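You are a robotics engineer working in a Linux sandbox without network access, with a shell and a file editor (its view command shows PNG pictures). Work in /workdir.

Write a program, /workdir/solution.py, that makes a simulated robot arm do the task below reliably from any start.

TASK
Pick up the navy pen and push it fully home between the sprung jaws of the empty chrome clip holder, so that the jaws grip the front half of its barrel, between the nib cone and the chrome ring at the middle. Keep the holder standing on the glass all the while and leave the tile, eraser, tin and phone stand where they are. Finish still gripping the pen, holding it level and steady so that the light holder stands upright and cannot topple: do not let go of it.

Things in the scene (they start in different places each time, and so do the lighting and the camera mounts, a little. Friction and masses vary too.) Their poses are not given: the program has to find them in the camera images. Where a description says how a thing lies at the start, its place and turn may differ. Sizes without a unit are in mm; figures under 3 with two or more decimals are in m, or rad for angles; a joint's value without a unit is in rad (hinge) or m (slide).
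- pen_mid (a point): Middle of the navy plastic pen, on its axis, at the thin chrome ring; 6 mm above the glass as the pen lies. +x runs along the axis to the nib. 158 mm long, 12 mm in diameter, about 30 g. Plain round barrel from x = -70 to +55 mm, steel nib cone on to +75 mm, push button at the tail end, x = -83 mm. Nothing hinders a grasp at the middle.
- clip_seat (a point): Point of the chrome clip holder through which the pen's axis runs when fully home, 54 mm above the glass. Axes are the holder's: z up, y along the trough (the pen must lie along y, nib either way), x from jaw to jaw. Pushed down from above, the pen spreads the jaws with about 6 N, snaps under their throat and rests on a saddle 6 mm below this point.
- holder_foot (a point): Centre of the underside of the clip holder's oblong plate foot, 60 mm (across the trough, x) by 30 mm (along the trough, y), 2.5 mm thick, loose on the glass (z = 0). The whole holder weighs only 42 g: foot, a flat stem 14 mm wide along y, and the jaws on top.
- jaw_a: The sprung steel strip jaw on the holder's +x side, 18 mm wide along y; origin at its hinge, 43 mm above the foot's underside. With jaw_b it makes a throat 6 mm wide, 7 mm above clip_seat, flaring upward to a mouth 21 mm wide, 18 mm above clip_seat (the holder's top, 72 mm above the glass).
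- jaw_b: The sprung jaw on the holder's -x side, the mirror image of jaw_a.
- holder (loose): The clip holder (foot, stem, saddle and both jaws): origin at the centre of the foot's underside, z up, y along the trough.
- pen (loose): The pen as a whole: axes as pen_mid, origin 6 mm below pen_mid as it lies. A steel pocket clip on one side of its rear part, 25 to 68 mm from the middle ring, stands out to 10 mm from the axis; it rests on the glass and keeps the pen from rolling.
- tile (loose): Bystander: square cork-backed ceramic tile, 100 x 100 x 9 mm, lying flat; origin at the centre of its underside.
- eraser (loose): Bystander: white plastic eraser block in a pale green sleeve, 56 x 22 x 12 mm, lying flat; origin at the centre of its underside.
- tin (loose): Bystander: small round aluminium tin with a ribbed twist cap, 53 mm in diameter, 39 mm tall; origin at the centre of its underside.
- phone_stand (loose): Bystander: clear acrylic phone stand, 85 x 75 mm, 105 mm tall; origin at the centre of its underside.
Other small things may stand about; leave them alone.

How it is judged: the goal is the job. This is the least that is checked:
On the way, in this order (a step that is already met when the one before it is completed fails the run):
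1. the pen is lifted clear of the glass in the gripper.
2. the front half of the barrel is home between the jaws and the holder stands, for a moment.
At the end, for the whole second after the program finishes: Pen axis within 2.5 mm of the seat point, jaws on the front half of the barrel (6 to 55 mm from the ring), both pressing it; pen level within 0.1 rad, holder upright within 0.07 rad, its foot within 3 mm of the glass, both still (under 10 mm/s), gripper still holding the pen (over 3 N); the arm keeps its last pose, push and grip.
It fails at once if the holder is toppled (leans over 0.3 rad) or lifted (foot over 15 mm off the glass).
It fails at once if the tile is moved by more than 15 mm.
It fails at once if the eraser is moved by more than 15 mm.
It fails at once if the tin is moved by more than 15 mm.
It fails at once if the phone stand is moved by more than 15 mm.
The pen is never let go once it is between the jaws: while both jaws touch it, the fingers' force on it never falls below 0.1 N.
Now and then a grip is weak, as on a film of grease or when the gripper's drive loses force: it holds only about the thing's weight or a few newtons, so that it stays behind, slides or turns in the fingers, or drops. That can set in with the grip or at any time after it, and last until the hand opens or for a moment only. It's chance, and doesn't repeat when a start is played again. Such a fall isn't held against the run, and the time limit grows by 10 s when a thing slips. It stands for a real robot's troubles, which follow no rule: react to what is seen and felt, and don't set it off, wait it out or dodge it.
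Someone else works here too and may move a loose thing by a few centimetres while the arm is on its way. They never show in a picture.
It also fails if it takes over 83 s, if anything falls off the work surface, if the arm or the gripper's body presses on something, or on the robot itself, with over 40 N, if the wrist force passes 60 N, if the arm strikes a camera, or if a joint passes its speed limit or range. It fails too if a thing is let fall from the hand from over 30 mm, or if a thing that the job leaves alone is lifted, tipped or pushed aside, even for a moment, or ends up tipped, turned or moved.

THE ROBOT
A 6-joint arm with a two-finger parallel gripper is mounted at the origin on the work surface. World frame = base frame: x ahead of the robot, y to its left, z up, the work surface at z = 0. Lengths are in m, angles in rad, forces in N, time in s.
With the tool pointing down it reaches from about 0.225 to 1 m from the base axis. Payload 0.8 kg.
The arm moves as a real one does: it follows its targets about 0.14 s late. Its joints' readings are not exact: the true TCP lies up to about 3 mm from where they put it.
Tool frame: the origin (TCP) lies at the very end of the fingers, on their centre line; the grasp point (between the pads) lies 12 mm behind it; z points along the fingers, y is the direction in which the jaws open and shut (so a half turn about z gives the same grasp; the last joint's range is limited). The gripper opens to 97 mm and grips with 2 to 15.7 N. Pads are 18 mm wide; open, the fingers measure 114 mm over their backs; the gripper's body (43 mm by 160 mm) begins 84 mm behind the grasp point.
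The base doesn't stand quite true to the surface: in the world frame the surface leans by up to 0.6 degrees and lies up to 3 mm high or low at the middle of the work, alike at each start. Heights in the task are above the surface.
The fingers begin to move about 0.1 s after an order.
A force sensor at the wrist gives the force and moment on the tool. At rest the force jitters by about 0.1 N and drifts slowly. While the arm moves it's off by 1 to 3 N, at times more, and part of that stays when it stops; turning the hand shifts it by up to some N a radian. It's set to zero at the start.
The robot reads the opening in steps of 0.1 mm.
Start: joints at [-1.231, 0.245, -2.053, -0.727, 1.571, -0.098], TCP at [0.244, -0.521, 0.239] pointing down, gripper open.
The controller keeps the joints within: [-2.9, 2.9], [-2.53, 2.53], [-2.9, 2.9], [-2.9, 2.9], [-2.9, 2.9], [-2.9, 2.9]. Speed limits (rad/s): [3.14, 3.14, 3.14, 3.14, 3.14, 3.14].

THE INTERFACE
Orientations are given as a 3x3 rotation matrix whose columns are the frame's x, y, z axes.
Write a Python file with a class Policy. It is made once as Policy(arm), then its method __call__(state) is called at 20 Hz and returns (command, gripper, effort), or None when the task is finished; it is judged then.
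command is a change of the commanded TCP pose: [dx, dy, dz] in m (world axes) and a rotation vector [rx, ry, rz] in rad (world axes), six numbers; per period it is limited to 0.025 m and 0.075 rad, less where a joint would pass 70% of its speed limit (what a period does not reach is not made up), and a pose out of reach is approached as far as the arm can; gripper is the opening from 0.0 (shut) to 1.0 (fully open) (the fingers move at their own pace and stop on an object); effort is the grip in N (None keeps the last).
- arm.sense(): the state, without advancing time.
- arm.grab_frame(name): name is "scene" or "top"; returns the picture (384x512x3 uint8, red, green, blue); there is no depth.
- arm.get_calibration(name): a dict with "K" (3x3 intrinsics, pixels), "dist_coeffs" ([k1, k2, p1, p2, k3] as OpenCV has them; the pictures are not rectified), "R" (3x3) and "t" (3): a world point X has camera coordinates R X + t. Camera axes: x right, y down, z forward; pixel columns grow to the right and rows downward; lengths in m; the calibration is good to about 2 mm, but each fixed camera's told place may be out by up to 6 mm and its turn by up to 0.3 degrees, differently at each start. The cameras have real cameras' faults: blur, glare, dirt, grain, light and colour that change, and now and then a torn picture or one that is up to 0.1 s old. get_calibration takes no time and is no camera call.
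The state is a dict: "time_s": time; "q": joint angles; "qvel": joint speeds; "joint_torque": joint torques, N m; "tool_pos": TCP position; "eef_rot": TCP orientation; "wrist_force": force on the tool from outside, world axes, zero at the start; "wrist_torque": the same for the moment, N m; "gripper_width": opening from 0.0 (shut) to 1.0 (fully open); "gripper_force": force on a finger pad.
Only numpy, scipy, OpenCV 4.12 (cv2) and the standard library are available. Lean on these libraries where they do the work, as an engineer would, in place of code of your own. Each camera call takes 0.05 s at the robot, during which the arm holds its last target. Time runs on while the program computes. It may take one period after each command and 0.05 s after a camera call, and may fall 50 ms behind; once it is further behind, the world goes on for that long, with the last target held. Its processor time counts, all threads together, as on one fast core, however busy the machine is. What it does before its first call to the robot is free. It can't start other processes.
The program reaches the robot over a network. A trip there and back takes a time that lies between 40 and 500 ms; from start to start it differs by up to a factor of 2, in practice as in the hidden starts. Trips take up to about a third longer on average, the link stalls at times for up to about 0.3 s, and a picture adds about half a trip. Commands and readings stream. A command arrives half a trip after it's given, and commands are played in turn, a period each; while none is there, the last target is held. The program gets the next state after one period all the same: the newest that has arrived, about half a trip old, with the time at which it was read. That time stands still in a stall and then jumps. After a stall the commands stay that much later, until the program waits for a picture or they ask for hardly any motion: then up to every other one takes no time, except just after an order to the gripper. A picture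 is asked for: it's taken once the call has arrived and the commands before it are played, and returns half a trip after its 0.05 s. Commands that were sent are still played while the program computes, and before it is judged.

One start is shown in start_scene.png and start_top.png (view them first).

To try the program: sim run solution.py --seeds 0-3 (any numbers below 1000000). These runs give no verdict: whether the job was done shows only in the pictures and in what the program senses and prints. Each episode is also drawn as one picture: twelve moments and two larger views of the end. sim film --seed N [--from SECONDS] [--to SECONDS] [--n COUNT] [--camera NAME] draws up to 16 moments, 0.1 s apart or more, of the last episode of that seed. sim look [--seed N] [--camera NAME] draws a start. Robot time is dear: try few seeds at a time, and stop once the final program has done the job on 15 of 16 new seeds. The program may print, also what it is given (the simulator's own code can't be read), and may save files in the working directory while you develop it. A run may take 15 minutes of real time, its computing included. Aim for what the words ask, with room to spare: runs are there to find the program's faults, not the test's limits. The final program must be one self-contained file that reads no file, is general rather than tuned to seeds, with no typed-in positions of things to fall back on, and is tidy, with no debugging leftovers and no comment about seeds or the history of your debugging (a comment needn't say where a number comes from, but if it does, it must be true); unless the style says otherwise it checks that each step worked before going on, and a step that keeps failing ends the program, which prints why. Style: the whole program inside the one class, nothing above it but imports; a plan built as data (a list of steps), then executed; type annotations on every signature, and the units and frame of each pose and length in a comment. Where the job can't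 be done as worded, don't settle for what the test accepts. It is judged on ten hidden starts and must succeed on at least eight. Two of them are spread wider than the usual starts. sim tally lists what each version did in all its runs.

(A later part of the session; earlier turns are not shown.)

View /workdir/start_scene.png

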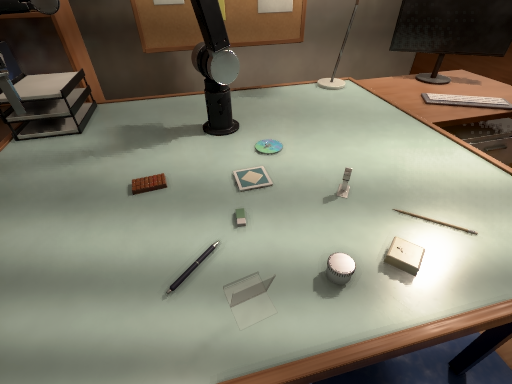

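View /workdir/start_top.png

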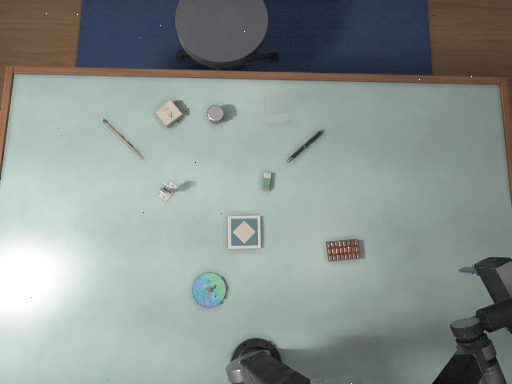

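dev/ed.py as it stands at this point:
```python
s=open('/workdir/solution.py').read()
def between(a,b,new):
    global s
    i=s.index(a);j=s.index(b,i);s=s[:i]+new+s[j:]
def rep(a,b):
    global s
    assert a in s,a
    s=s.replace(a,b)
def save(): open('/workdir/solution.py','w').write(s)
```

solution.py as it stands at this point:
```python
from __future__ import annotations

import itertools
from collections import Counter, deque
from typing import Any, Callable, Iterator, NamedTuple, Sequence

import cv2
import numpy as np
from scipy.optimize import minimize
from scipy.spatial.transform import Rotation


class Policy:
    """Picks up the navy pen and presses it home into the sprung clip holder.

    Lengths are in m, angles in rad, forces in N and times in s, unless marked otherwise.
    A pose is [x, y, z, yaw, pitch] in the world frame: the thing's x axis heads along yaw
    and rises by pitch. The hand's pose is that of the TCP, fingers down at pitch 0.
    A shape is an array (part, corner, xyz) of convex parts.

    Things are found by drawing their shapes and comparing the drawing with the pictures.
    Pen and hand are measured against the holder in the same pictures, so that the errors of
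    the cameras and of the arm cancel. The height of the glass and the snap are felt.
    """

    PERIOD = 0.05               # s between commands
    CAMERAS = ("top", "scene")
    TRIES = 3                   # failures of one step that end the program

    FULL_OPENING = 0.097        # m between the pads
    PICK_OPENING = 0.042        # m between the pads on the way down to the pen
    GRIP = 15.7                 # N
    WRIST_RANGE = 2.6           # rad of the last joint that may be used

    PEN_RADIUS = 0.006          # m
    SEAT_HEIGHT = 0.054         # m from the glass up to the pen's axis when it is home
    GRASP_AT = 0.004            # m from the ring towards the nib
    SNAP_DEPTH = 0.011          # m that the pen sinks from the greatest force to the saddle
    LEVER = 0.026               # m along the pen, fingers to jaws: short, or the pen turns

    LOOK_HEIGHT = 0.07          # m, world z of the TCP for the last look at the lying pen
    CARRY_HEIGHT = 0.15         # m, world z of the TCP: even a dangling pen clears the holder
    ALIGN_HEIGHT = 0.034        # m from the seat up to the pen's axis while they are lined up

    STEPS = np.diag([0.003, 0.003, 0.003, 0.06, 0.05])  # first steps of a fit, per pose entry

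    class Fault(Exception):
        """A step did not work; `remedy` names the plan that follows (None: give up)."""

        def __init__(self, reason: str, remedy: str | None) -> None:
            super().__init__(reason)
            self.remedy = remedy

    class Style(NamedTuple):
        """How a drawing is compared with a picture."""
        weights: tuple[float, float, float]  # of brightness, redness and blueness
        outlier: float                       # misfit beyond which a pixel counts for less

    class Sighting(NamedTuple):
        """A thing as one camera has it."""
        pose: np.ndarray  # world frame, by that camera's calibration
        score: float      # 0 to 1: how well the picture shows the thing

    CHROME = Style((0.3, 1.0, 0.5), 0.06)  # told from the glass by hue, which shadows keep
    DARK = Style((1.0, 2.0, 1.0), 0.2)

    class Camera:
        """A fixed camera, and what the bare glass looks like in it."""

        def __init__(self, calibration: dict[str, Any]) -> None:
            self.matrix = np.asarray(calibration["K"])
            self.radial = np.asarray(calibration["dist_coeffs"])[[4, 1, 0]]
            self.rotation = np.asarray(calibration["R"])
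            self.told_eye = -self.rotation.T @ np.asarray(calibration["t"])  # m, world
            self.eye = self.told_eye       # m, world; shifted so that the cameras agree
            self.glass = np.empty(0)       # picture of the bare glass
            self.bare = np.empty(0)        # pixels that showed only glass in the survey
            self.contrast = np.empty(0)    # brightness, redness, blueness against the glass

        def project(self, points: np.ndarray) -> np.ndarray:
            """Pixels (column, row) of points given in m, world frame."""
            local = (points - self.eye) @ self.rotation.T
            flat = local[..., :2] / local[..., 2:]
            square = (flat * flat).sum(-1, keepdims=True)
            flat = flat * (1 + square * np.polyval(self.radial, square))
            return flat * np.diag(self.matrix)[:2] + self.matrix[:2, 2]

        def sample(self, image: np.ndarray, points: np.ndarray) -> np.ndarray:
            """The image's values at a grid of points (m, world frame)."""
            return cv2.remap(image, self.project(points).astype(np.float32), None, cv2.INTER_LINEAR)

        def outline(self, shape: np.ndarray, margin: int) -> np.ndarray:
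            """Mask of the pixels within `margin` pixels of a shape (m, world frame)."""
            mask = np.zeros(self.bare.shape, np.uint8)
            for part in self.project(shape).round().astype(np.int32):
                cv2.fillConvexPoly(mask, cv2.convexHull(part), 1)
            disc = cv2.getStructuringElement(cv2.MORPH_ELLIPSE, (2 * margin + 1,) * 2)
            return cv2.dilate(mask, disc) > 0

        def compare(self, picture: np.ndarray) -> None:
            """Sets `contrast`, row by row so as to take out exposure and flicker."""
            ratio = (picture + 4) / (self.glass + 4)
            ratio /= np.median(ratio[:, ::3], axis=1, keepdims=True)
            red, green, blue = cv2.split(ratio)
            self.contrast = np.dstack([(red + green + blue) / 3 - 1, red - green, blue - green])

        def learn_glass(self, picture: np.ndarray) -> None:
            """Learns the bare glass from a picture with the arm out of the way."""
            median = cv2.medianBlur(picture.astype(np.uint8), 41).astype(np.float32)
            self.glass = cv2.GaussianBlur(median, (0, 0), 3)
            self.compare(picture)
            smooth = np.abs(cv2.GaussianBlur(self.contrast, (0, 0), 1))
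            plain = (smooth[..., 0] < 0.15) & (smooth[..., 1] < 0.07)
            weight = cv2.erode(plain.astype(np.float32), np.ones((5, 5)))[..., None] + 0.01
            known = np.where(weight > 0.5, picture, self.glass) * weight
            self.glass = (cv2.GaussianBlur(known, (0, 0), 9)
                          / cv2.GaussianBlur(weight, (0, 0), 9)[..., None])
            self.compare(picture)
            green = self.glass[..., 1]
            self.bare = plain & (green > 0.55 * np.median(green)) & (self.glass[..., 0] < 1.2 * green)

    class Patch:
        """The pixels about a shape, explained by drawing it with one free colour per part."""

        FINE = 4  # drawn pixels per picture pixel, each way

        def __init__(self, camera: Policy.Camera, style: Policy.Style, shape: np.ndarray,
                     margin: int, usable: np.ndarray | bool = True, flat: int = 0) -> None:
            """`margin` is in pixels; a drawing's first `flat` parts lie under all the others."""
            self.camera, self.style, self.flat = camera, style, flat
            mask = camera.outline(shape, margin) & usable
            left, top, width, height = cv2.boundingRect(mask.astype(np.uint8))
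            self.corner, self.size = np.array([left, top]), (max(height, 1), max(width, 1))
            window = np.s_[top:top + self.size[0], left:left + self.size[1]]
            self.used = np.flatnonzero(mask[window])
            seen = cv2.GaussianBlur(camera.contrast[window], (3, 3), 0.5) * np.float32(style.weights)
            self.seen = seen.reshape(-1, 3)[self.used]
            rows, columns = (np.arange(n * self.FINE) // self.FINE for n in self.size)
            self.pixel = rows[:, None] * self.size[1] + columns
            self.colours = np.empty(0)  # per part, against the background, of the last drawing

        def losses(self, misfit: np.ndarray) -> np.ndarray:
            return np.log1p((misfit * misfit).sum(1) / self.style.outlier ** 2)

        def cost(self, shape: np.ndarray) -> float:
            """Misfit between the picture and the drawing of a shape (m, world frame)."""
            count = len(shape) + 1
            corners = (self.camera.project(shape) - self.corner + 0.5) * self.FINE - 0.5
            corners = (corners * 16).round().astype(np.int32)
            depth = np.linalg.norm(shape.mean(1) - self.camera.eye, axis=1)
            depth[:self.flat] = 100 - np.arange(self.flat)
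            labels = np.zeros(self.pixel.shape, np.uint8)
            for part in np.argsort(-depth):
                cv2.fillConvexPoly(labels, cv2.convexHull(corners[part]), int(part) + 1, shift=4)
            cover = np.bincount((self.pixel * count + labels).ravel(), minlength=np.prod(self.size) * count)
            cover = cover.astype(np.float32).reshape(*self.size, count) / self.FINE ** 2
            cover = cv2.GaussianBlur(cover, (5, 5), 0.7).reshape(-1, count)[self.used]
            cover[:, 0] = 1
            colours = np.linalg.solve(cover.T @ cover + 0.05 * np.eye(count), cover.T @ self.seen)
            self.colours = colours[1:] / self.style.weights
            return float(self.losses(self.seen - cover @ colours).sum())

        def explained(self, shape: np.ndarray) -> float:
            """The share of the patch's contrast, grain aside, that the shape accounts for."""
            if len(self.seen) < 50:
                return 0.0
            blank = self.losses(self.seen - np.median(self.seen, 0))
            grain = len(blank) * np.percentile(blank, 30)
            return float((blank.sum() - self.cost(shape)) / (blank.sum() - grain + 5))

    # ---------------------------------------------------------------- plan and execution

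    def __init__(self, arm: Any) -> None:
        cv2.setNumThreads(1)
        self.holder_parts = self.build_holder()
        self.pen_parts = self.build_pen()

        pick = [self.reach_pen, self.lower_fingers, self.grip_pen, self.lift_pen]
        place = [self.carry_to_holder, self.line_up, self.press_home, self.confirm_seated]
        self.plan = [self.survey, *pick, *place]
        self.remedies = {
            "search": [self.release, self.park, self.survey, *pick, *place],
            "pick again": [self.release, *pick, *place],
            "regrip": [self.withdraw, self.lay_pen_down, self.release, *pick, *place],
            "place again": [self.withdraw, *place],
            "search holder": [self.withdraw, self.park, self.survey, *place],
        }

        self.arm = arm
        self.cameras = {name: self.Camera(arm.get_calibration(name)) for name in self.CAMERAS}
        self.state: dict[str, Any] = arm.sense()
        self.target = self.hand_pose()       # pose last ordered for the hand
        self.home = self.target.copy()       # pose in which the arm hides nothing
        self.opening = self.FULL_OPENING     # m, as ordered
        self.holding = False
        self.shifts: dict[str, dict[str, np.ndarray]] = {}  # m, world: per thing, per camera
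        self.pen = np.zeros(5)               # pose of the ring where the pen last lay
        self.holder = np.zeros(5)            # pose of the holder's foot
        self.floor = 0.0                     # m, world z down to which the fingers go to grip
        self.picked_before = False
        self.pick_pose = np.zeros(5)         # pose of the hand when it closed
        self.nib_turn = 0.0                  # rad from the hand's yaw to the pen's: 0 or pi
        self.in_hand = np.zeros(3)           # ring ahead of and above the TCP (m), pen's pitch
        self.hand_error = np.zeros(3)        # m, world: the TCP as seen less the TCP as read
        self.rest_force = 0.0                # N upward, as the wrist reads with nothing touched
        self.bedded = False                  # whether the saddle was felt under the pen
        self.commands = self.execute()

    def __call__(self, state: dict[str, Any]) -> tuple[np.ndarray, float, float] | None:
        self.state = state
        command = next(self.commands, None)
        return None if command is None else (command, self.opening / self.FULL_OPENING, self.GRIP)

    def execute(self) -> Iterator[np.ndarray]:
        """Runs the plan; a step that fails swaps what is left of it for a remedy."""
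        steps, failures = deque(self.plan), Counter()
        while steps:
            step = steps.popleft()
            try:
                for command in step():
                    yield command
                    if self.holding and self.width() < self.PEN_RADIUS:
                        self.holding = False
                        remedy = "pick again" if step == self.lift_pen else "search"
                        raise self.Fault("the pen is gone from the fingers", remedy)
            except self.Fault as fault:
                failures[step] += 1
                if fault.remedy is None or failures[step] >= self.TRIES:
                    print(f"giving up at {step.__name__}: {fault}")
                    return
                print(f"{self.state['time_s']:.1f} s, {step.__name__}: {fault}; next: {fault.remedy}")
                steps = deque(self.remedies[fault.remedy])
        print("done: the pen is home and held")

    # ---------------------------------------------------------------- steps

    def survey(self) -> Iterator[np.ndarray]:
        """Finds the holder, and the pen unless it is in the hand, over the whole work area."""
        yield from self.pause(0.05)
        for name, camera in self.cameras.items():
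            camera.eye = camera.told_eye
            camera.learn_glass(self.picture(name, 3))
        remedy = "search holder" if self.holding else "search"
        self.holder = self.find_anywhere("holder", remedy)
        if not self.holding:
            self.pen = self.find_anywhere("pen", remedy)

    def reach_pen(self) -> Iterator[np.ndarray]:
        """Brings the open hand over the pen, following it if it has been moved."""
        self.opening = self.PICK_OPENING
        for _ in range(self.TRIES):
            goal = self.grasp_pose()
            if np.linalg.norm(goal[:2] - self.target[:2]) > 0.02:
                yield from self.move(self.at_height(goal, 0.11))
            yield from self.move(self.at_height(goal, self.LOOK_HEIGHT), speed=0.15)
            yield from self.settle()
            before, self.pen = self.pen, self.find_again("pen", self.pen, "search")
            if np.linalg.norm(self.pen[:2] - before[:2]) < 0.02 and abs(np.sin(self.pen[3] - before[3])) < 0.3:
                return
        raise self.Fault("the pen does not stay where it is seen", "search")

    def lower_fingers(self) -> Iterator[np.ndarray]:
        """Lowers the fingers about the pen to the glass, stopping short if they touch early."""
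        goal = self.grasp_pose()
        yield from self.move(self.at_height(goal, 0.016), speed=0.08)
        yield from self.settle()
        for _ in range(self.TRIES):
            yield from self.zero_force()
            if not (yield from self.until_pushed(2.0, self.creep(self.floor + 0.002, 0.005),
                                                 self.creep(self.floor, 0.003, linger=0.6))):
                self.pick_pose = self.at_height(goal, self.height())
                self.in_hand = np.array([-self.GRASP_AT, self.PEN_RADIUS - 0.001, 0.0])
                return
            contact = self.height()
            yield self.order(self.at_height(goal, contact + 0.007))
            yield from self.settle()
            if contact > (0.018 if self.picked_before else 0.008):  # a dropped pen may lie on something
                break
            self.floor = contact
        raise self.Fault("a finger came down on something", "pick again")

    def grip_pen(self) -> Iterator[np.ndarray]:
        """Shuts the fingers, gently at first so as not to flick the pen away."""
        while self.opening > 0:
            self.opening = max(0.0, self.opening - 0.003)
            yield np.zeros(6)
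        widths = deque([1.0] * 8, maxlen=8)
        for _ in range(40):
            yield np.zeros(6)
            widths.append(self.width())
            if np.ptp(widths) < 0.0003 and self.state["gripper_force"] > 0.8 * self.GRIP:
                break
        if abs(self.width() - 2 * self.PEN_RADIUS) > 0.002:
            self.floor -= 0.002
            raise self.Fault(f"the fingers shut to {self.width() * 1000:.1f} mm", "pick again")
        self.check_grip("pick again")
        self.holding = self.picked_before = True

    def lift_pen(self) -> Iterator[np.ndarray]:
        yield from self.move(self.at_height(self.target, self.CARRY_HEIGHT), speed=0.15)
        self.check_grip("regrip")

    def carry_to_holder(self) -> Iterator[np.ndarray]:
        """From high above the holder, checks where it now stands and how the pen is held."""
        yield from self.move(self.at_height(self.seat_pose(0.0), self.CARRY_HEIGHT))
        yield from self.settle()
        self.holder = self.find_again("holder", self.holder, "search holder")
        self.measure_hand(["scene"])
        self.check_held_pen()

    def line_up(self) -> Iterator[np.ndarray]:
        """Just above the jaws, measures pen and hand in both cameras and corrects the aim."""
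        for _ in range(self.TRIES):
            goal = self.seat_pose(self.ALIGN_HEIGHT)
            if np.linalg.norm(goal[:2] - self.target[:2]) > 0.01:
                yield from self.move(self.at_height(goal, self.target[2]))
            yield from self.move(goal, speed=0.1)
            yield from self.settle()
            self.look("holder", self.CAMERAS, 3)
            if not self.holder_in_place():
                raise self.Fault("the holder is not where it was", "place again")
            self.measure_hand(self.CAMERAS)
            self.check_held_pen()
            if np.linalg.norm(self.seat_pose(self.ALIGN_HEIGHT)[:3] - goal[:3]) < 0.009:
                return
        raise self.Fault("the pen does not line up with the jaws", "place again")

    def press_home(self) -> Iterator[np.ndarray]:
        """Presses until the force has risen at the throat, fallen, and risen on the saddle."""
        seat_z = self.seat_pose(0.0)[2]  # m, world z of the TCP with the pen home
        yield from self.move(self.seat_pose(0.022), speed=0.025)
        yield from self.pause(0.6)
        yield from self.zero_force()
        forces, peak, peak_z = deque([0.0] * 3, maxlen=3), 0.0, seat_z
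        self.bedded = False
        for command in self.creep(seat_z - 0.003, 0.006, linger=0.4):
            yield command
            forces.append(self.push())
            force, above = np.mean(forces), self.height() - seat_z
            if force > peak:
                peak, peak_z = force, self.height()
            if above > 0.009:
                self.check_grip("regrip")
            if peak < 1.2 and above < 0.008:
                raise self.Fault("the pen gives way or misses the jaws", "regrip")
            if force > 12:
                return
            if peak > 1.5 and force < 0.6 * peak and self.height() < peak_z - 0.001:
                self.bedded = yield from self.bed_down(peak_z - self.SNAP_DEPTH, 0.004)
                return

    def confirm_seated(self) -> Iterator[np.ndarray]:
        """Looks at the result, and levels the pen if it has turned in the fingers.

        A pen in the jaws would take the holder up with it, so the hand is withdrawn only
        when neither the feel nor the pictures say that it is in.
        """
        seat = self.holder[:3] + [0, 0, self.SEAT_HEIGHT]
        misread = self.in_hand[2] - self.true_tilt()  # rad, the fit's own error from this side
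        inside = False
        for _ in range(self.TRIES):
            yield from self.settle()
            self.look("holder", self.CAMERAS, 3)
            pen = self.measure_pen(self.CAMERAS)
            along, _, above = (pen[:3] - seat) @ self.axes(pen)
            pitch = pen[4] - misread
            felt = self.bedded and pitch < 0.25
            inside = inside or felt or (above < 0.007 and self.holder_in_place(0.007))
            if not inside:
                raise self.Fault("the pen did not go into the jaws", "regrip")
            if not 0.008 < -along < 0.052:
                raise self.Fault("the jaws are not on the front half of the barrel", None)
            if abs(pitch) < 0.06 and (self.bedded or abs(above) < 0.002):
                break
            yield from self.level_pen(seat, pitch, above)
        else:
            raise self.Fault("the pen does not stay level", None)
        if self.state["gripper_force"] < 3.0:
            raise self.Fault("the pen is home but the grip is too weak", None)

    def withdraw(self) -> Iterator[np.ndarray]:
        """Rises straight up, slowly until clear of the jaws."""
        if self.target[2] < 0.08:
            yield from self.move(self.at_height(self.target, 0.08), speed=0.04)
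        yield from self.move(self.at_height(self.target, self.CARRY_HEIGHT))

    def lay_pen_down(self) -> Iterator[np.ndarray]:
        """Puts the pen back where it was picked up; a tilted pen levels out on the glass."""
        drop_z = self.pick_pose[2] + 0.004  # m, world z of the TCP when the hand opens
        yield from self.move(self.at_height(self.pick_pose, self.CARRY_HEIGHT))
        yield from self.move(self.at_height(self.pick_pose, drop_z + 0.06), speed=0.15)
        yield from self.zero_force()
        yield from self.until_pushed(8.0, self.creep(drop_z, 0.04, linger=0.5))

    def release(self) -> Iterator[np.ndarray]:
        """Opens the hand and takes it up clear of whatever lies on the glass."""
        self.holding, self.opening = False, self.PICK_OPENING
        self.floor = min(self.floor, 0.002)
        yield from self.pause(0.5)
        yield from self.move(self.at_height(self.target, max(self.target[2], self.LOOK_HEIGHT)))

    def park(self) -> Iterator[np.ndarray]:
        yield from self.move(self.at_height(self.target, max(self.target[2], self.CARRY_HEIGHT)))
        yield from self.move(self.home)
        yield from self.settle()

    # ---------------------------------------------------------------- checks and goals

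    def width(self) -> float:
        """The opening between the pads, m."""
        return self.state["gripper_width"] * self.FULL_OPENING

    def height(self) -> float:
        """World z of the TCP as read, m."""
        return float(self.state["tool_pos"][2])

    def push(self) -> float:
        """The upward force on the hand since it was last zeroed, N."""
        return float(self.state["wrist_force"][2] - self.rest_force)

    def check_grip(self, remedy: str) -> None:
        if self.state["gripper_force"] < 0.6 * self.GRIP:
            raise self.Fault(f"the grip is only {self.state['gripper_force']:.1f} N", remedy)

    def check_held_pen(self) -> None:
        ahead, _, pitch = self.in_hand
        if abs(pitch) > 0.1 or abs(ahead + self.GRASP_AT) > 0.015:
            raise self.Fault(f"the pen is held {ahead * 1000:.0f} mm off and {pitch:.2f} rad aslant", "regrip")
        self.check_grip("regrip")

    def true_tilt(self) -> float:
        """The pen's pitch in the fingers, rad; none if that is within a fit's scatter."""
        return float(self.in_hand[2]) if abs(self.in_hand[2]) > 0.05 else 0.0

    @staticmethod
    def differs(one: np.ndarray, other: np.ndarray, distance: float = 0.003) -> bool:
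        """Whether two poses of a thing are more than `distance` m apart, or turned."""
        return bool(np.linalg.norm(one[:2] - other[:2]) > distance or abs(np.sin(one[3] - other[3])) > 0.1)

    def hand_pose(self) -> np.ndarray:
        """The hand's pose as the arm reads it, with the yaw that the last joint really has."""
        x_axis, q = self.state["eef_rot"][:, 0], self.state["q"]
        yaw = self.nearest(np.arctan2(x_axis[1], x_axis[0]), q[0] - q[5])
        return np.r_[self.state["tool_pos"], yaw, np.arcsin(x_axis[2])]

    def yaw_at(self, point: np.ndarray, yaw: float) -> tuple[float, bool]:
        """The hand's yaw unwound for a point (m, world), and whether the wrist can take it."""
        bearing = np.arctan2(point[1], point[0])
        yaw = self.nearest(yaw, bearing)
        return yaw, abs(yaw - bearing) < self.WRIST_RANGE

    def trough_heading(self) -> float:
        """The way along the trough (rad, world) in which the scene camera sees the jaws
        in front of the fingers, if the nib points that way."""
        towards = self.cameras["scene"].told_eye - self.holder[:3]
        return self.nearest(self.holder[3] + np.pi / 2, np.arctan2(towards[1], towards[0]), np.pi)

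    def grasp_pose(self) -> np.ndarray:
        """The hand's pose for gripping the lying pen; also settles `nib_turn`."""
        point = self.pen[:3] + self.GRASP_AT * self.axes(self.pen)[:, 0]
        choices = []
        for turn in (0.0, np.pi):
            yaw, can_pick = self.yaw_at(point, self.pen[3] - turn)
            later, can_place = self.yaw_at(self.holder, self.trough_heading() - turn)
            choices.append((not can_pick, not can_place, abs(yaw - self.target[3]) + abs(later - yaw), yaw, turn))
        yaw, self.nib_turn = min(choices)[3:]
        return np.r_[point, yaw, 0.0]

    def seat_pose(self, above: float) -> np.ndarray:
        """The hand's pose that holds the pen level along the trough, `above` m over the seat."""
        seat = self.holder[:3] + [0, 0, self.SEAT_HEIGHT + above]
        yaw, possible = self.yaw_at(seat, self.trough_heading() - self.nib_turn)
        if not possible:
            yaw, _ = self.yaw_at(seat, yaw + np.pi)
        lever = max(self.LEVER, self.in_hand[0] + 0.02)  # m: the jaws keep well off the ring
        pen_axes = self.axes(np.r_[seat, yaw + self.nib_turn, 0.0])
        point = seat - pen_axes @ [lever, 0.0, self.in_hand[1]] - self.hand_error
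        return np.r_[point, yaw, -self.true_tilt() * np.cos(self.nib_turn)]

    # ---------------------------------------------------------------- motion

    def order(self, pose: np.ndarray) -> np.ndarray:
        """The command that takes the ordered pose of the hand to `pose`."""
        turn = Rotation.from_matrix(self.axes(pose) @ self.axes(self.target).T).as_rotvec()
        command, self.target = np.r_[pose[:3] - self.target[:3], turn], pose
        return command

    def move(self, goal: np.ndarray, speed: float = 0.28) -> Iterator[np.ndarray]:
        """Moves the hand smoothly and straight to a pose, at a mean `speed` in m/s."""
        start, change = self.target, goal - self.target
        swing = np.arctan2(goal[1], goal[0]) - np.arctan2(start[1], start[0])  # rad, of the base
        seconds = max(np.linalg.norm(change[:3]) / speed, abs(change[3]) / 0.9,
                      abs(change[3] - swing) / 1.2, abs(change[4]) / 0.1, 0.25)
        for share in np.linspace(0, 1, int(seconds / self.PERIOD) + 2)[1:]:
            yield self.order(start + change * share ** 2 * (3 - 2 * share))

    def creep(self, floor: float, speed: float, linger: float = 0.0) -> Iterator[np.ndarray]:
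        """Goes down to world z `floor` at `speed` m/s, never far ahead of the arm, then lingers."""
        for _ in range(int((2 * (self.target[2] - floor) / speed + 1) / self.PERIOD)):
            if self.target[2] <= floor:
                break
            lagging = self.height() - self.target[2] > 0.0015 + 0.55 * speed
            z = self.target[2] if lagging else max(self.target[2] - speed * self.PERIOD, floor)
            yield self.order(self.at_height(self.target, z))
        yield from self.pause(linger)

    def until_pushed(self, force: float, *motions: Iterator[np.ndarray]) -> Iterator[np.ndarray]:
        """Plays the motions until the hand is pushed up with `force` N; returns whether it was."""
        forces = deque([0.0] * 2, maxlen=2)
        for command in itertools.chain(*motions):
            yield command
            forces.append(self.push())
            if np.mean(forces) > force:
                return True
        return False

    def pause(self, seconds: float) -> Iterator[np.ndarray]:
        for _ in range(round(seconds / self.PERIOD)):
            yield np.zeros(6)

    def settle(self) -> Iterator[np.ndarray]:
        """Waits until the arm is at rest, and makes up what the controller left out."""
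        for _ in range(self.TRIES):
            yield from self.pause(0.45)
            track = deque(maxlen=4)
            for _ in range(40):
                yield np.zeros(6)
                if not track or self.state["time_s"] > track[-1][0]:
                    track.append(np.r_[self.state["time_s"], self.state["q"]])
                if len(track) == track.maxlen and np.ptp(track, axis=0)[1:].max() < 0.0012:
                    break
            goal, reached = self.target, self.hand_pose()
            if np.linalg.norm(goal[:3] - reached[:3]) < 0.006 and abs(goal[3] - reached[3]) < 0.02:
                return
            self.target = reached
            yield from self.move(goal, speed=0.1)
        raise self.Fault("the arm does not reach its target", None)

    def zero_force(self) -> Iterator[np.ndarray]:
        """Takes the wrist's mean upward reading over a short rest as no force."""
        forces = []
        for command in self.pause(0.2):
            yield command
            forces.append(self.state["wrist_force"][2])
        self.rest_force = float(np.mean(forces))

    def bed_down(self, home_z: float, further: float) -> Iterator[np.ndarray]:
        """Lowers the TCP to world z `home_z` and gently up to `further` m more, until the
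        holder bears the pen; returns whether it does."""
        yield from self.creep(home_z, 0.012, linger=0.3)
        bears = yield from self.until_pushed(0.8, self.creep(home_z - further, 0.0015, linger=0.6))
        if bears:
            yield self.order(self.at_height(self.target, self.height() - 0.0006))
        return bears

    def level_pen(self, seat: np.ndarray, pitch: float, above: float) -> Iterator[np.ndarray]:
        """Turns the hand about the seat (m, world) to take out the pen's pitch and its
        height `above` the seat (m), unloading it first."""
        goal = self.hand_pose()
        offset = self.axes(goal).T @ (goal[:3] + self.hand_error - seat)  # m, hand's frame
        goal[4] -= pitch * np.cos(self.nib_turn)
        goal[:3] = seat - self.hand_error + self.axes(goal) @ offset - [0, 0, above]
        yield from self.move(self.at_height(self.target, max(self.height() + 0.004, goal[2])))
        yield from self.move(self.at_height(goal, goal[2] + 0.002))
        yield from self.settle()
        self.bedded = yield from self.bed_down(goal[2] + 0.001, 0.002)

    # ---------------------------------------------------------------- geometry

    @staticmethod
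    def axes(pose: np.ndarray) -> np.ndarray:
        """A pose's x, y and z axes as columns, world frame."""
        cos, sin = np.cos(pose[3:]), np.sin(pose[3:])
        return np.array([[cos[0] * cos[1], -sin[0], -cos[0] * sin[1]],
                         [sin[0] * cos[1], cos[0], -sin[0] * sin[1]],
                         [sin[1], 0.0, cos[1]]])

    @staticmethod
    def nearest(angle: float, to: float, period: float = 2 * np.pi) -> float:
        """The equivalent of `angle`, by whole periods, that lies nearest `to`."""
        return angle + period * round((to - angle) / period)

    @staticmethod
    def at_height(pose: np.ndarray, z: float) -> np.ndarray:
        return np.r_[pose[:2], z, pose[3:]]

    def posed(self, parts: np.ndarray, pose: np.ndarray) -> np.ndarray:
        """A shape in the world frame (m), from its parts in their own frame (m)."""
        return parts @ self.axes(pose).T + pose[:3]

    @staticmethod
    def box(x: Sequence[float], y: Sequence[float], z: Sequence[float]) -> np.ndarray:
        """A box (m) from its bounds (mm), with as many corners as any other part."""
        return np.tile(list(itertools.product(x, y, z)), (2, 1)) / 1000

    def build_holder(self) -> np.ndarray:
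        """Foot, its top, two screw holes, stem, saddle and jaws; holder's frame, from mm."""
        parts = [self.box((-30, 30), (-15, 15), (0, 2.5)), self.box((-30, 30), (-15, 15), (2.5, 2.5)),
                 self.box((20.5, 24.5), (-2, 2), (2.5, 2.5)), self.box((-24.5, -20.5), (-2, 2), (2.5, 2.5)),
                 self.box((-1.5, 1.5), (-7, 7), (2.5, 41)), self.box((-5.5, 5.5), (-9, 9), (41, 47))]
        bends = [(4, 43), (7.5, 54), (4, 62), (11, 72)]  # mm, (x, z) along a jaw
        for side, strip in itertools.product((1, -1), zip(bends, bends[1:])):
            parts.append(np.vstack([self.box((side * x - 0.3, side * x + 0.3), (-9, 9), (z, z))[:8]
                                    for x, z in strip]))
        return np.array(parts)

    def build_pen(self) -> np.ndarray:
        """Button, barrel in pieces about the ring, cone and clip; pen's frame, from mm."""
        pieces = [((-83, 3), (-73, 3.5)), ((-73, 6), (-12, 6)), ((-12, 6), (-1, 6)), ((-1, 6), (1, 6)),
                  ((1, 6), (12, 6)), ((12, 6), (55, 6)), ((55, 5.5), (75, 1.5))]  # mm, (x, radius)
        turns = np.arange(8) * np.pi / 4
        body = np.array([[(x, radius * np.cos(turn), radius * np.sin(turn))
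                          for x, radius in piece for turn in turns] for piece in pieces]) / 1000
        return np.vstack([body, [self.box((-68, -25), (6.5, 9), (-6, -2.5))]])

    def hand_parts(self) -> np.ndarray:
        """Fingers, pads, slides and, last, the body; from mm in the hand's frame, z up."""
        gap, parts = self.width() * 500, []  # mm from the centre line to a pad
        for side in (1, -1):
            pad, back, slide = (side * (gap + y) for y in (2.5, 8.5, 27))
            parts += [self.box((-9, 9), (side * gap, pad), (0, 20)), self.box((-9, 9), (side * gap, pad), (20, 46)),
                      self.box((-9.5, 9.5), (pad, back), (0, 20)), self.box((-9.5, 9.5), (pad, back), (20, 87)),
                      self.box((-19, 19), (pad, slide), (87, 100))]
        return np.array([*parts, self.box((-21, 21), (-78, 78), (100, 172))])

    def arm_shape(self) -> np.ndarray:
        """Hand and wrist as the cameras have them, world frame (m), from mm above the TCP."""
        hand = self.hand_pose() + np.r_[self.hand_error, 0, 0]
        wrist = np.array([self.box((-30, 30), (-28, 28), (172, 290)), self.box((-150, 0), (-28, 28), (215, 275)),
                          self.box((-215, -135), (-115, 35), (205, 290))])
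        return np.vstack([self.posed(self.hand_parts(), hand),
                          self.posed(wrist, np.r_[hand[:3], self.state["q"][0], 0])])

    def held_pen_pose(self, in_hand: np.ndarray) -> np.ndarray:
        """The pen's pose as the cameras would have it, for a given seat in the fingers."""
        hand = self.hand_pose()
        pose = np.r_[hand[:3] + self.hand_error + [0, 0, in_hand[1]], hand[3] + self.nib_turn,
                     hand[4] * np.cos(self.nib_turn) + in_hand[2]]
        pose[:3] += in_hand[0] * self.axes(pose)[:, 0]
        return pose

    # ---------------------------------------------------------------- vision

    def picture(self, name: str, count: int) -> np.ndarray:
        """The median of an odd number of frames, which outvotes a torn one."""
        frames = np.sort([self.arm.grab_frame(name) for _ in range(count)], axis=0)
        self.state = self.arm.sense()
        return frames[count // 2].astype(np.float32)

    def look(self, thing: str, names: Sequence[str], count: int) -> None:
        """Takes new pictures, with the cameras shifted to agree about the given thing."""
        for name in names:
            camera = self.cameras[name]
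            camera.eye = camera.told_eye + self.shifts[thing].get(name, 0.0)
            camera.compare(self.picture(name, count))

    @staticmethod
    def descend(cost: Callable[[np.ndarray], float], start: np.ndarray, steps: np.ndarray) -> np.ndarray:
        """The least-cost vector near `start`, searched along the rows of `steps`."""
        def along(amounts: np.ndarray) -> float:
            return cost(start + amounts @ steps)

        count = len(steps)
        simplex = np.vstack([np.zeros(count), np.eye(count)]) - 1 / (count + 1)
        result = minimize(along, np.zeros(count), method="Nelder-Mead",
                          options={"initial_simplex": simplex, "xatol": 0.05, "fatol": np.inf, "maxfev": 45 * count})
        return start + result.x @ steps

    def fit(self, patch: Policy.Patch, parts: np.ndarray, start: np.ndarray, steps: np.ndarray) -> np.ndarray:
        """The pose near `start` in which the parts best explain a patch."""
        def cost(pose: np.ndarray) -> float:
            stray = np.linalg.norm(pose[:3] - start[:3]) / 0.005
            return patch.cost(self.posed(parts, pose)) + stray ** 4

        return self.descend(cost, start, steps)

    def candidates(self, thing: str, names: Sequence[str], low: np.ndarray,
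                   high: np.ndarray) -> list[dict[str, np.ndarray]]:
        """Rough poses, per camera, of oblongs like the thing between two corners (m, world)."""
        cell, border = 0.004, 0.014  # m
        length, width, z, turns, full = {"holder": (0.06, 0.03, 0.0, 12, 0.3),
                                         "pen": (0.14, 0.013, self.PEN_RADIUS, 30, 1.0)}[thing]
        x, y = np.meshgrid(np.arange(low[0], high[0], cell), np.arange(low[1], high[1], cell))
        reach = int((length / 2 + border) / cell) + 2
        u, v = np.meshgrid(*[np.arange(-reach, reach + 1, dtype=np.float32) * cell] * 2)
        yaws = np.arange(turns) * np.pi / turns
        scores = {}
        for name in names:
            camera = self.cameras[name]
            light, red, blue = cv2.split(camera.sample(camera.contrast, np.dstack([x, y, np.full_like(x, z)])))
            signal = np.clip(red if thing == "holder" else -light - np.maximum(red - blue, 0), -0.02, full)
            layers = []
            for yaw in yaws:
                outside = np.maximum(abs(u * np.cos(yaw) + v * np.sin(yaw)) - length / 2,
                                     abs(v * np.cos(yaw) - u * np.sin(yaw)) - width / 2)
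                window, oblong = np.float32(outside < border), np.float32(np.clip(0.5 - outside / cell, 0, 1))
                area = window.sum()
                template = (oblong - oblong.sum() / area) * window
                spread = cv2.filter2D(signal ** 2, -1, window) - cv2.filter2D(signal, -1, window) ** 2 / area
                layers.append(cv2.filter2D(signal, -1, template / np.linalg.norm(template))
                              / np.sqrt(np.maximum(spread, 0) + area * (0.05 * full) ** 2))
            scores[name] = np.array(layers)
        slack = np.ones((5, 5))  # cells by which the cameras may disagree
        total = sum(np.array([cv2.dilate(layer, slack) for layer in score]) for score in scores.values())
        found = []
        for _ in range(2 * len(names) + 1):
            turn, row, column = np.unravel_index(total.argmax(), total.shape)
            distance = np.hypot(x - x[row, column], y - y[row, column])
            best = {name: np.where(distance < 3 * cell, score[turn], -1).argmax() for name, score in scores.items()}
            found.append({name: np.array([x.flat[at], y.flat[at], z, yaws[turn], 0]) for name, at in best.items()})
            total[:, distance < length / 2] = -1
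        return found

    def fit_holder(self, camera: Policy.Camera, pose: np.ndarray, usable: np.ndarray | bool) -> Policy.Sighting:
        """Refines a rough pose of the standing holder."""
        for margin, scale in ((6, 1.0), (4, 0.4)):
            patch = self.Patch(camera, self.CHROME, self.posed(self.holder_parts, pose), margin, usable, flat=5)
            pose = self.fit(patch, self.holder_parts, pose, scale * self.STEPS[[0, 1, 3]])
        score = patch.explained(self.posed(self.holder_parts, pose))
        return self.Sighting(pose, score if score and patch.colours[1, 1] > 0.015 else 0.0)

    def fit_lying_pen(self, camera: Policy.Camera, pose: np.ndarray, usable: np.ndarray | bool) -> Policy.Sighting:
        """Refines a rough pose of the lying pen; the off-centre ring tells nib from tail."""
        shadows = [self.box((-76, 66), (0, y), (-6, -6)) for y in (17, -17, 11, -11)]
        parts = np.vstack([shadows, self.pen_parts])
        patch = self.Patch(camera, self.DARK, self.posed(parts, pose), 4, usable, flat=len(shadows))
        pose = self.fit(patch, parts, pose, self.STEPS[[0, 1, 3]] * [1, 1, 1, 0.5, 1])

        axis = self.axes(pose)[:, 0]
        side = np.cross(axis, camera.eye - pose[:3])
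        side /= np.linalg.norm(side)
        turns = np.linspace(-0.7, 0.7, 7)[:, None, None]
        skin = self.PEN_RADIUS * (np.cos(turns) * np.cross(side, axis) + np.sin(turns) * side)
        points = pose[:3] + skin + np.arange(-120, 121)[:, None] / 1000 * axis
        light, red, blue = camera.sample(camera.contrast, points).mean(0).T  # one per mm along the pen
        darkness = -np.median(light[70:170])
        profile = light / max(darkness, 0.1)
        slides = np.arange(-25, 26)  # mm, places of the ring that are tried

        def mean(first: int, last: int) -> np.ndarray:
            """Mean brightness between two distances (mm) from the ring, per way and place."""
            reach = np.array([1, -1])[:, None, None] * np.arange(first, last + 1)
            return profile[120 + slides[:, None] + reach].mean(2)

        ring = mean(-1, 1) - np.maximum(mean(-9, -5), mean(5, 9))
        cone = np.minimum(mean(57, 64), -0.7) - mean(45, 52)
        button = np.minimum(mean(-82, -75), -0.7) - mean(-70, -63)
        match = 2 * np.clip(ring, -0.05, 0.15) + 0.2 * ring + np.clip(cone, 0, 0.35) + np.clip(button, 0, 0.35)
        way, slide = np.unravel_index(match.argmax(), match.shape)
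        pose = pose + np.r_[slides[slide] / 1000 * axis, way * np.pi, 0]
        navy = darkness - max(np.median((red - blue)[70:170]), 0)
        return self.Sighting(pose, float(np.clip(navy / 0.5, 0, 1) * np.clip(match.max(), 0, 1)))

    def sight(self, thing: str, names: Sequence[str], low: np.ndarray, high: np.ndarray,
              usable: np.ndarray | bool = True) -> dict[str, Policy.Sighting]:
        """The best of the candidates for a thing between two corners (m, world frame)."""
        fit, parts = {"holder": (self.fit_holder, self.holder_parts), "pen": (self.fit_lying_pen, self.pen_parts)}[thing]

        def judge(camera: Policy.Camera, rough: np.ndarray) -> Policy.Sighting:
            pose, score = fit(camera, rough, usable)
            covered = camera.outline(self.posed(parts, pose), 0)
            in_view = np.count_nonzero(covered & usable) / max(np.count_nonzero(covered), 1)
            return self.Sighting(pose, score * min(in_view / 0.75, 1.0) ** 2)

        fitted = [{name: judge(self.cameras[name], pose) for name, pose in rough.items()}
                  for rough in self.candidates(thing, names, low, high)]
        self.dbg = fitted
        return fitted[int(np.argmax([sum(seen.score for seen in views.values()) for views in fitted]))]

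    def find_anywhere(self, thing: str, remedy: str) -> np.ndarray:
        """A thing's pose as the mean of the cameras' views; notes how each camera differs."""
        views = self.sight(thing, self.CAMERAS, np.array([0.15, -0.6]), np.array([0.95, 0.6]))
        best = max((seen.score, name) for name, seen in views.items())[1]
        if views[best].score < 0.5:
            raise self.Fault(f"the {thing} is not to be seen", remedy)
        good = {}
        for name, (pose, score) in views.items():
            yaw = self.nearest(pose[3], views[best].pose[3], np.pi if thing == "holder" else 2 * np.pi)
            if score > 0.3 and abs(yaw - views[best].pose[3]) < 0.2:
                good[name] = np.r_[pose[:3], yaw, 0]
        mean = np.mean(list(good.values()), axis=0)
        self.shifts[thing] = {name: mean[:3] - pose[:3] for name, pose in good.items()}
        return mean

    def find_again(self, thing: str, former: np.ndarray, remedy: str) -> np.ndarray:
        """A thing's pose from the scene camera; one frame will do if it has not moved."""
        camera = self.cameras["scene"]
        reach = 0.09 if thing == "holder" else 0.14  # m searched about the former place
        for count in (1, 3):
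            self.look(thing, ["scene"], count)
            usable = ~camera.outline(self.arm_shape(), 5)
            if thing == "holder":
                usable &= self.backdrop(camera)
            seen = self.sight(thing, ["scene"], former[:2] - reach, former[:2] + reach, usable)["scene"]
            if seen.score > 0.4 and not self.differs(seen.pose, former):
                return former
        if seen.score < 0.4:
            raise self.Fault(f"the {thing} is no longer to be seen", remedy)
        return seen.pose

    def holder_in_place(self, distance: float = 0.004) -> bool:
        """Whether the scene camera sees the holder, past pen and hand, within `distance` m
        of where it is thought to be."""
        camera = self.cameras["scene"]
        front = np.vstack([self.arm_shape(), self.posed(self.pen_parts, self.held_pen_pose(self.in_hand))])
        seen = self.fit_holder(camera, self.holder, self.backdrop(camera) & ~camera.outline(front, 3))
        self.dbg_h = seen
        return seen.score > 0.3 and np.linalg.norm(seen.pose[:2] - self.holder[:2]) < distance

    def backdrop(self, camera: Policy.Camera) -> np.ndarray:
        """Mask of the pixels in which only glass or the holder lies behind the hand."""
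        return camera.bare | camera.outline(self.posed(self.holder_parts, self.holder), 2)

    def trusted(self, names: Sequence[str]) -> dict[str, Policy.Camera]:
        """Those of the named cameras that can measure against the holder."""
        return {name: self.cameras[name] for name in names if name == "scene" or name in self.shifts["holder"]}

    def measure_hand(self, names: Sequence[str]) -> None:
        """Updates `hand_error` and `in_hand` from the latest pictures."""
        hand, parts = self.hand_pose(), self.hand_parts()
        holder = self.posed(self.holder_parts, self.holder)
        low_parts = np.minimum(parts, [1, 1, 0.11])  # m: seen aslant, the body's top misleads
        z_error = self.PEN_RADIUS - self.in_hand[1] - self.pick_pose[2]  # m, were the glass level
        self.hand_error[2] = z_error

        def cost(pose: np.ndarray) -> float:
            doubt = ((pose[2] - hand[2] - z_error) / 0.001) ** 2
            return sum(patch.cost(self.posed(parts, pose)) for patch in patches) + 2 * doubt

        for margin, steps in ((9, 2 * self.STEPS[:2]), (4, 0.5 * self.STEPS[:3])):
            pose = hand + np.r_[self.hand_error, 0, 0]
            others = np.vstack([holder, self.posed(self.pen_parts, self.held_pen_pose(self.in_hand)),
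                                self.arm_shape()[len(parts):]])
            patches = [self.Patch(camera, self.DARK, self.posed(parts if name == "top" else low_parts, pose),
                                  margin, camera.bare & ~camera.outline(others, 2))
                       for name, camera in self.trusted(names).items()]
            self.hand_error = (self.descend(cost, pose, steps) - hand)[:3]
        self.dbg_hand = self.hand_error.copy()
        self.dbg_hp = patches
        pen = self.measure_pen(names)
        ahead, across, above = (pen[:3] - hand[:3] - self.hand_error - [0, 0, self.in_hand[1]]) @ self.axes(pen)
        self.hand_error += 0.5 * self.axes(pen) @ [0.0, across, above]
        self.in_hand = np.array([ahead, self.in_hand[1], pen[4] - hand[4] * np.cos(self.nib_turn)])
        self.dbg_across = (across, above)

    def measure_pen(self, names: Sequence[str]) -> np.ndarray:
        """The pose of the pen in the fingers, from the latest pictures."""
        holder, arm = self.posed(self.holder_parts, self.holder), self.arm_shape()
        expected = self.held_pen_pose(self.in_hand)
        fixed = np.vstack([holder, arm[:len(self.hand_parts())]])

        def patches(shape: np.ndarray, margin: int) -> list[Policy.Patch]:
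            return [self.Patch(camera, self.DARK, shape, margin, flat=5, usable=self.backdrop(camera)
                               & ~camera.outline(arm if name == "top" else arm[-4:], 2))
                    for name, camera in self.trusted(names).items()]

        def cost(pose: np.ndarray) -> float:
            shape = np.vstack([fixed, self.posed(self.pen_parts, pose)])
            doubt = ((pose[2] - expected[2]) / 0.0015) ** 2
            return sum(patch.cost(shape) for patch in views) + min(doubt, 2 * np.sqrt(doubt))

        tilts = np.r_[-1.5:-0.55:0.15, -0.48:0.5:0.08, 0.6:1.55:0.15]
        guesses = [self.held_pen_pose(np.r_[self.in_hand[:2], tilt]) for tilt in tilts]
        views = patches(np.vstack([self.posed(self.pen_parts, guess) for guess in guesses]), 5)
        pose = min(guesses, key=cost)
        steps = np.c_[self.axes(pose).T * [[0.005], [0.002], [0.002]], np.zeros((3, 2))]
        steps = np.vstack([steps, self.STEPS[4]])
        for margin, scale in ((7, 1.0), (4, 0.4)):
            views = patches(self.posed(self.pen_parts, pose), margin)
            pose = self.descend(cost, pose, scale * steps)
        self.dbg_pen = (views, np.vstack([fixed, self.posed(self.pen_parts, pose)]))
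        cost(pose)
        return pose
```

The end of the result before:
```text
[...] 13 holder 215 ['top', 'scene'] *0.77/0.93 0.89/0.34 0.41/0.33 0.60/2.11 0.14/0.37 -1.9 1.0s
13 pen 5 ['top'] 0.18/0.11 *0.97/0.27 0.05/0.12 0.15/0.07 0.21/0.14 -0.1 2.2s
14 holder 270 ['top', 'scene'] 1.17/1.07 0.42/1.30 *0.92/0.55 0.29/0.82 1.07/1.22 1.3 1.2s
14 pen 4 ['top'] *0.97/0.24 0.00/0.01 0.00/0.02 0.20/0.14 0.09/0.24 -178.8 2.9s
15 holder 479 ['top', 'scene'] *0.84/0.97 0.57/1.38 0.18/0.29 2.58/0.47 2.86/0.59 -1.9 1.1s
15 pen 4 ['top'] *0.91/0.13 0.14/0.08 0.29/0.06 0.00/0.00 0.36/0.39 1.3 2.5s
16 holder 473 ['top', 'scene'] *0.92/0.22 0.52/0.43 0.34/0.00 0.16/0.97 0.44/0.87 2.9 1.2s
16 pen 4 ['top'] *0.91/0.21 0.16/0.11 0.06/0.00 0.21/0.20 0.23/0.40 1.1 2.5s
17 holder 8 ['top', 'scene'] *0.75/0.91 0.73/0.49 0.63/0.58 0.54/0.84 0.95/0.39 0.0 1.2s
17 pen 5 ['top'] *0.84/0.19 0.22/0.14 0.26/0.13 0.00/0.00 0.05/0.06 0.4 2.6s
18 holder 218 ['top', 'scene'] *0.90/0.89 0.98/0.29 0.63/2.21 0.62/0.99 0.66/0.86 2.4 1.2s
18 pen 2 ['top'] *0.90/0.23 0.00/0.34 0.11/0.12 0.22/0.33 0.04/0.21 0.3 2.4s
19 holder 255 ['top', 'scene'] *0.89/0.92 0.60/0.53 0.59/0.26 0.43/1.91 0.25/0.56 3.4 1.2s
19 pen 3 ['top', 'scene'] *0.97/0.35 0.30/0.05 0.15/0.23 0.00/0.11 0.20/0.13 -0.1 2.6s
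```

```bash
cd /workdir/dev; python3 - <<'E'
from ed import *
rep('''            grain = len(blank) * np.percentile(blank, 30)
            return float((blank.sum() - self.cost(shape)) / (blank.sum() - grain + 5))
''','''            grain = len(blank) * self.losses(self.camera.grain[None] * self.style.weights)[0]
            return float((blank.sum() - self.cost(shape)) / (max(blank.sum() - 0.7 * grain, 0.4 * blank.sum()) + 5))
''')
rep('''            self.contrast = np.dstack([(red + green + blue) / 3 - 1, red - green, blue - green])
''','''            self.contrast = np.dstack([(red + green + blue) / 3 - 1, red - green, blue - green])
            sparse = cv2.GaussianBlur(self.contrast, (3, 3), 0.5)[::6, ::3]
            self.grain = np.median(np.abs(np.diff(sparse, axis=1)), axis=(0, 1))
''')
rep('''against the glass

''','''against the glass
            self.grain = np.zeros(3)       # their scatter from pixel to pixel

''')
rep('''            self.pen = self.find_anywhere("pen", remedy)
''','''            self.pen = self.find_anywhere("pen", remedy)
            self.pen_seen_from_top_only = "scene" not in self.shifts["pen"]
''')
rep('''            before, self.pen = self.pen,''','''            if self.pen_seen_from_top_only:  # the hand now hides it; a miss is caught by feel
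                self.pen_seen_from_top_only = False
                return
            before, self.pen = self.pen,''')
rep("        self.picked_before = False\n","        self.picked_before = False\n        self.pen_seen_from_top_only = False\n")
rep('''            if score > 0.3 and''','''            if score > (0.2 if thing == "holder" else 0.5) and''')
save()
E
export OPENBLAS_NUM_THREADS=1; python3 t5.py > /tmp/a & python3 t5.py top >/tmp/b & python3 t5.py scene >/tmp/c; wait; grep holder /tmp/a; echo; grep holder /tmp/b; echo; grep holder /tmp/c
```

```text
0 holder 5 ['top', 'scene'] *0.64/0.83 0.38/0.32 0.30/0.26 *0.54/0.83 0.32/0.33 -0.7 1.0s
1 holder 6 ['top', 'scene'] *0.78/0.85 0.41/0.44 0.41/0.34 0.34/0.33 0.40/0.37 -2.1 1.1s
2 holder 4 ['top', 'scene'] *0.77/0.78 0.40/0.27 0.37/0.50 0.40/0.28 0.42/0.34 1.3 1.2s
3 holder 7 ['top', 'scene'] *0.84/0.89 0.36/0.54 0.37/0.00 0.38/0.41 0.35/0.41 0.5 1.2s
4 holder 3 ['top', 'scene'] *0.87/0.74 0.52/0.49 0.25/0.33 0.11/0.28 0.33/0.30 0.9 1.1s
5 holder 3 ['top', 'scene'] *0.72/0.86 0.34/0.37 0.44/0.26 0.45/0.35 0.44/0.24 0.9 1.2s
6 holder 1 ['top', 'scene'] *0.81/0.77 0.37/0.26 0.40/0.30 0.34/0.30 0.36/0.23 0.7 1.1s
7 holder 2 ['top', 'scene'] *0.66/0.88 *0.66/0.89 0.40/0.27 0.39/0.26 0.40/0.16 1.2 1.2s
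8 holder 7 ['top', 'scene'] *0.77/0.47 0.30/0.26 0.33/0.28 0.28/0.45 0.37/0.14 2.8 1.2s
9 holder 5 ['top', 'scene'] *0.81/0.80 0.36/0.26 0.37/0.26 0.39/0.30 0.36/0.37 5.0 1.0s
10 holder 5 ['top', 'scene'] *0.87/0.71 0.26/0.43 0.27/0.36 0.40/0.17 0.29/0.00 -1.6 1.3s
11 holder 7 ['top', 'scene'] *0.69/0.82 0.39/0.40 0.38/0.27 0.38/0.31 0.40/0.11 0.7 1.1s
12 holder 9 ['top', 'scene'] *0.73/0.77 0.39/0.44 0.23/0.33 0.35/0.27 0.30/0.23 -1.4 1.0s
13 holder 2 ['top', 'scene'] *0.68/0.85 0.39/0.33 0.28/0.29 *0.69/0.86 0.39/0.43 -1.3 1.0s
14 holder 1 ['top', 'scene'] *0.86/1.00 0.39/0.30 0.34/0.30 0.26/0.28 0.38/0.29 -0.5 1.0s
15 holder 4 ['top', 'scene'] *0.78/0.78 *0.78/0.78 0.33/0.42 0.35/0.28 0.32/0.29 -0.5 1.1s
16 holder 5 ['top', 'scene'] *0.86/0.35 0.24/0.00 0.36/0.28 0.14/0.46 0.33/0.35 -0.1 1.0s
17 holder 9 ['top', 'scene'] *0.73/0.75 0.40/0.31 0.40/0.33 0.35/0.42 0.38/0.26 -1.3 0.7s
18 holder 1 ['top', 'scene'] *0.85/0.85 0.33/0.29 0.36/0.42 0.38/0.50 0.37/0.36 2.1 0.8s
19 holder 6 ['top', 'scene'] *0.87/0.90 0.35/0.27 0.33/0.26 0.30/0.41 0.27/0.30 0.7 0.8s

0 holder 5 ['top', 'scene'] 0.38/0.32 0.30/0.26 *0.47/0.83 0.32/0.33 0.39/0.39 2.3 1.2s
1 holder 5 ['top', 'scene'] *0.78/0.85 0.42/0.44 0.41/0.34 0.35/0.33 0.40/0.37 0.7 1.1s
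2 holder 5 ['top', 'scene'] *0.92/0.78 0.40/0.27 0.37/0.50 0.40/0.28 0.42/0.34 1.9 1.1s
3 holder 7 ['top', 'scene'] 0.36/0.54 *0.83/0.89 0.37/0.00 0.36/0.41 0.35/0.41 -0.5 1.2s
4 holder 4 ['top', 'scene'] 0.51/0.49 0.25/0.33 *0.72/0.74 0.11/0.28 0.37/0.30 17.0 1.2s
5 holder 3 ['top', 'scene'] *0.74/0.86 0.34/0.37 0.44/0.26 0.45/0.35 0.44/0.24 1.5 1.0s
6 holder 1 ['top', 'scene'] 0.37/0.26 *0.82/0.77 0.40/0.30 0.35/0.30 0.35/0.23 -0.1 1.1s
7 holder 2 ['top', 'scene'] *0.69/0.88 0.40/0.27 0.39/0.26 0.40/0.16 0.42/0.16 0.9 1.2s
8 the holder is not to be seen
9 the holder is not to be seen
10 holder 5 ['top', 'scene'] 0.26/0.43 0.27/0.36 *0.56/0.71 0.40/0.17 0.29/0.00 -6.1 1.4s
11 the holder is not to be seen
12 holder 9 ['top', 'scene'] *0.59/0.77 0.39/0.44 0.23/0.33 0.36/0.27 0.30/0.23 1.2 1.2s
13 holder 3 ['top', 'scene'] *0.74/0.85 0.41/0.33 0.27/0.29 0.39/0.43 0.10/0.26 -4.8 1.2s
14 holder 1 ['top', 'scene'] *0.81/1.00 0.39/0.30 0.34/0.30 0.26/0.28 0.38/0.29 -0.6 1.1s
15 holder 4 ['top', 'scene'] *0.84/0.78 0.33/0.42 0.35/0.28 0.32/0.29 0.27/0.30 1.2 1.2s
16 holder 5 ['top', 'scene'] *0.83/0.35 0.24/0.00 0.38/0.28 0.14/0.46 0.33/0.35 0.9 1.2s
17 holder 9 ['top', 'scene'] 0.40/0.31 0.40/0.33 0.35/0.42 *0.96/0.75 0.39/0.26 -3.0 1.2s
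18 holder 1 ['top', 'scene'] *0.88/0.85 0.33/0.29 0.36/0.42 0.38/0.50 0.37/0.36 1.2 1.1s
19 holder 6 ['top', 'scene'] *0.84/0.90 0.35/0.27 0.33/0.26 0.30/0.41 0.27/0.30 0.6 0.8s

0 the holder is not to be seen
1 holder 6 ['top', 'scene'] 0.41/0.44 *0.78/0.88 0.41/0.34 0.34/0.33 0.40/0.38 2.4 1.1s
2 holder 5 ['top', 'scene'] *0.77/0.82 0.40/0.27 0.37/0.21 0.40/0.29 0.42/0.34 1.4 1.2s
3 holder 8 ['top', 'scene'] 0.36/0.54 0.37/0.00 0.38/0.41 *0.84/1.31 0.35/0.41 -0.5 1.0s
4 holder 3 ['top', 'scene'] 0.52/0.45 0.25/0.33 0.11/0.29 *0.87/0.60 0.33/0.33 8.9 1.2s
5 holder 3 ['top', 'scene'] 0.34/0.37 *0.72/0.93 0.44/0.26 0.45/0.35 0.44/0.23 -3.7 1.2s
6 holder 1 ['top', 'scene'] 0.37/0.31 *0.81/0.81 0.40/0.24 0.34/0.31 0.36/0.23 -2.4 1.1s
7 holder 1 ['top', 'scene'] *0.66/1.12 0.40/0.27 0.39/0.26 0.40/0.16 0.42/0.16 1.7 1.1s
8 holder 4 ['top'] *0.77/0.00 0.14/0.29 0.30/0.41 0.33/0.28 0.28/0.45 -7.2 1.1s
9 holder 5 ['top', 'scene'] 0.36/0.26 0.37/0.26 0.39/0.30 0.36/0.37 *0.81/0.89 3.8 1.3s
10 holder 5 ['top', 'scene'] *0.87/0.86 0.26/0.43 0.27/0.36 0.40/0.17 0.29/0.00 -0.1 1.4s
11 the holder is not to be seen
12 holder 9 ['top', 'scene'] *0.73/0.82 0.39/0.44 0.23/0.32 0.35/0.32 0.30/0.23 -1.1 1.2s
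13 holder 2 ['top', 'scene'] *0.68/0.91 0.39/0.34 0.28/0.29 0.39/0.43 0.10/0.27 -1.9 1.1s
14 the holder is not to be seen
15 holder 4 ['top', 'scene'] *0.78/0.89 0.33/0.42 0.13/0.26 0.35/0.28 0.32/0.29 -1.9 1.2s
16 holder 5 ['top', 'scene'] *0.86/0.21 0.36/0.37 0.24/0.00 0.14/0.46 0.33/0.35 2.9 1.2s
17 holder 8 ['top', 'scene'] *0.73/0.84 0.40/0.31 0.40/0.33 0.35/0.42 0.38/0.26 0.0 1.1s
18 holder 0 ['top', 'scene'] *0.85/0.93 0.33/0.29 0.36/0.42 0.38/0.50 0.37/0.36 2.4 0.9s
19 holder 6 ['top', 'scene'] *0.87/0.87 0.35/0.27 0.33/0.26 0.30/0.41 0.22/0.28 3.4 0.8s
```

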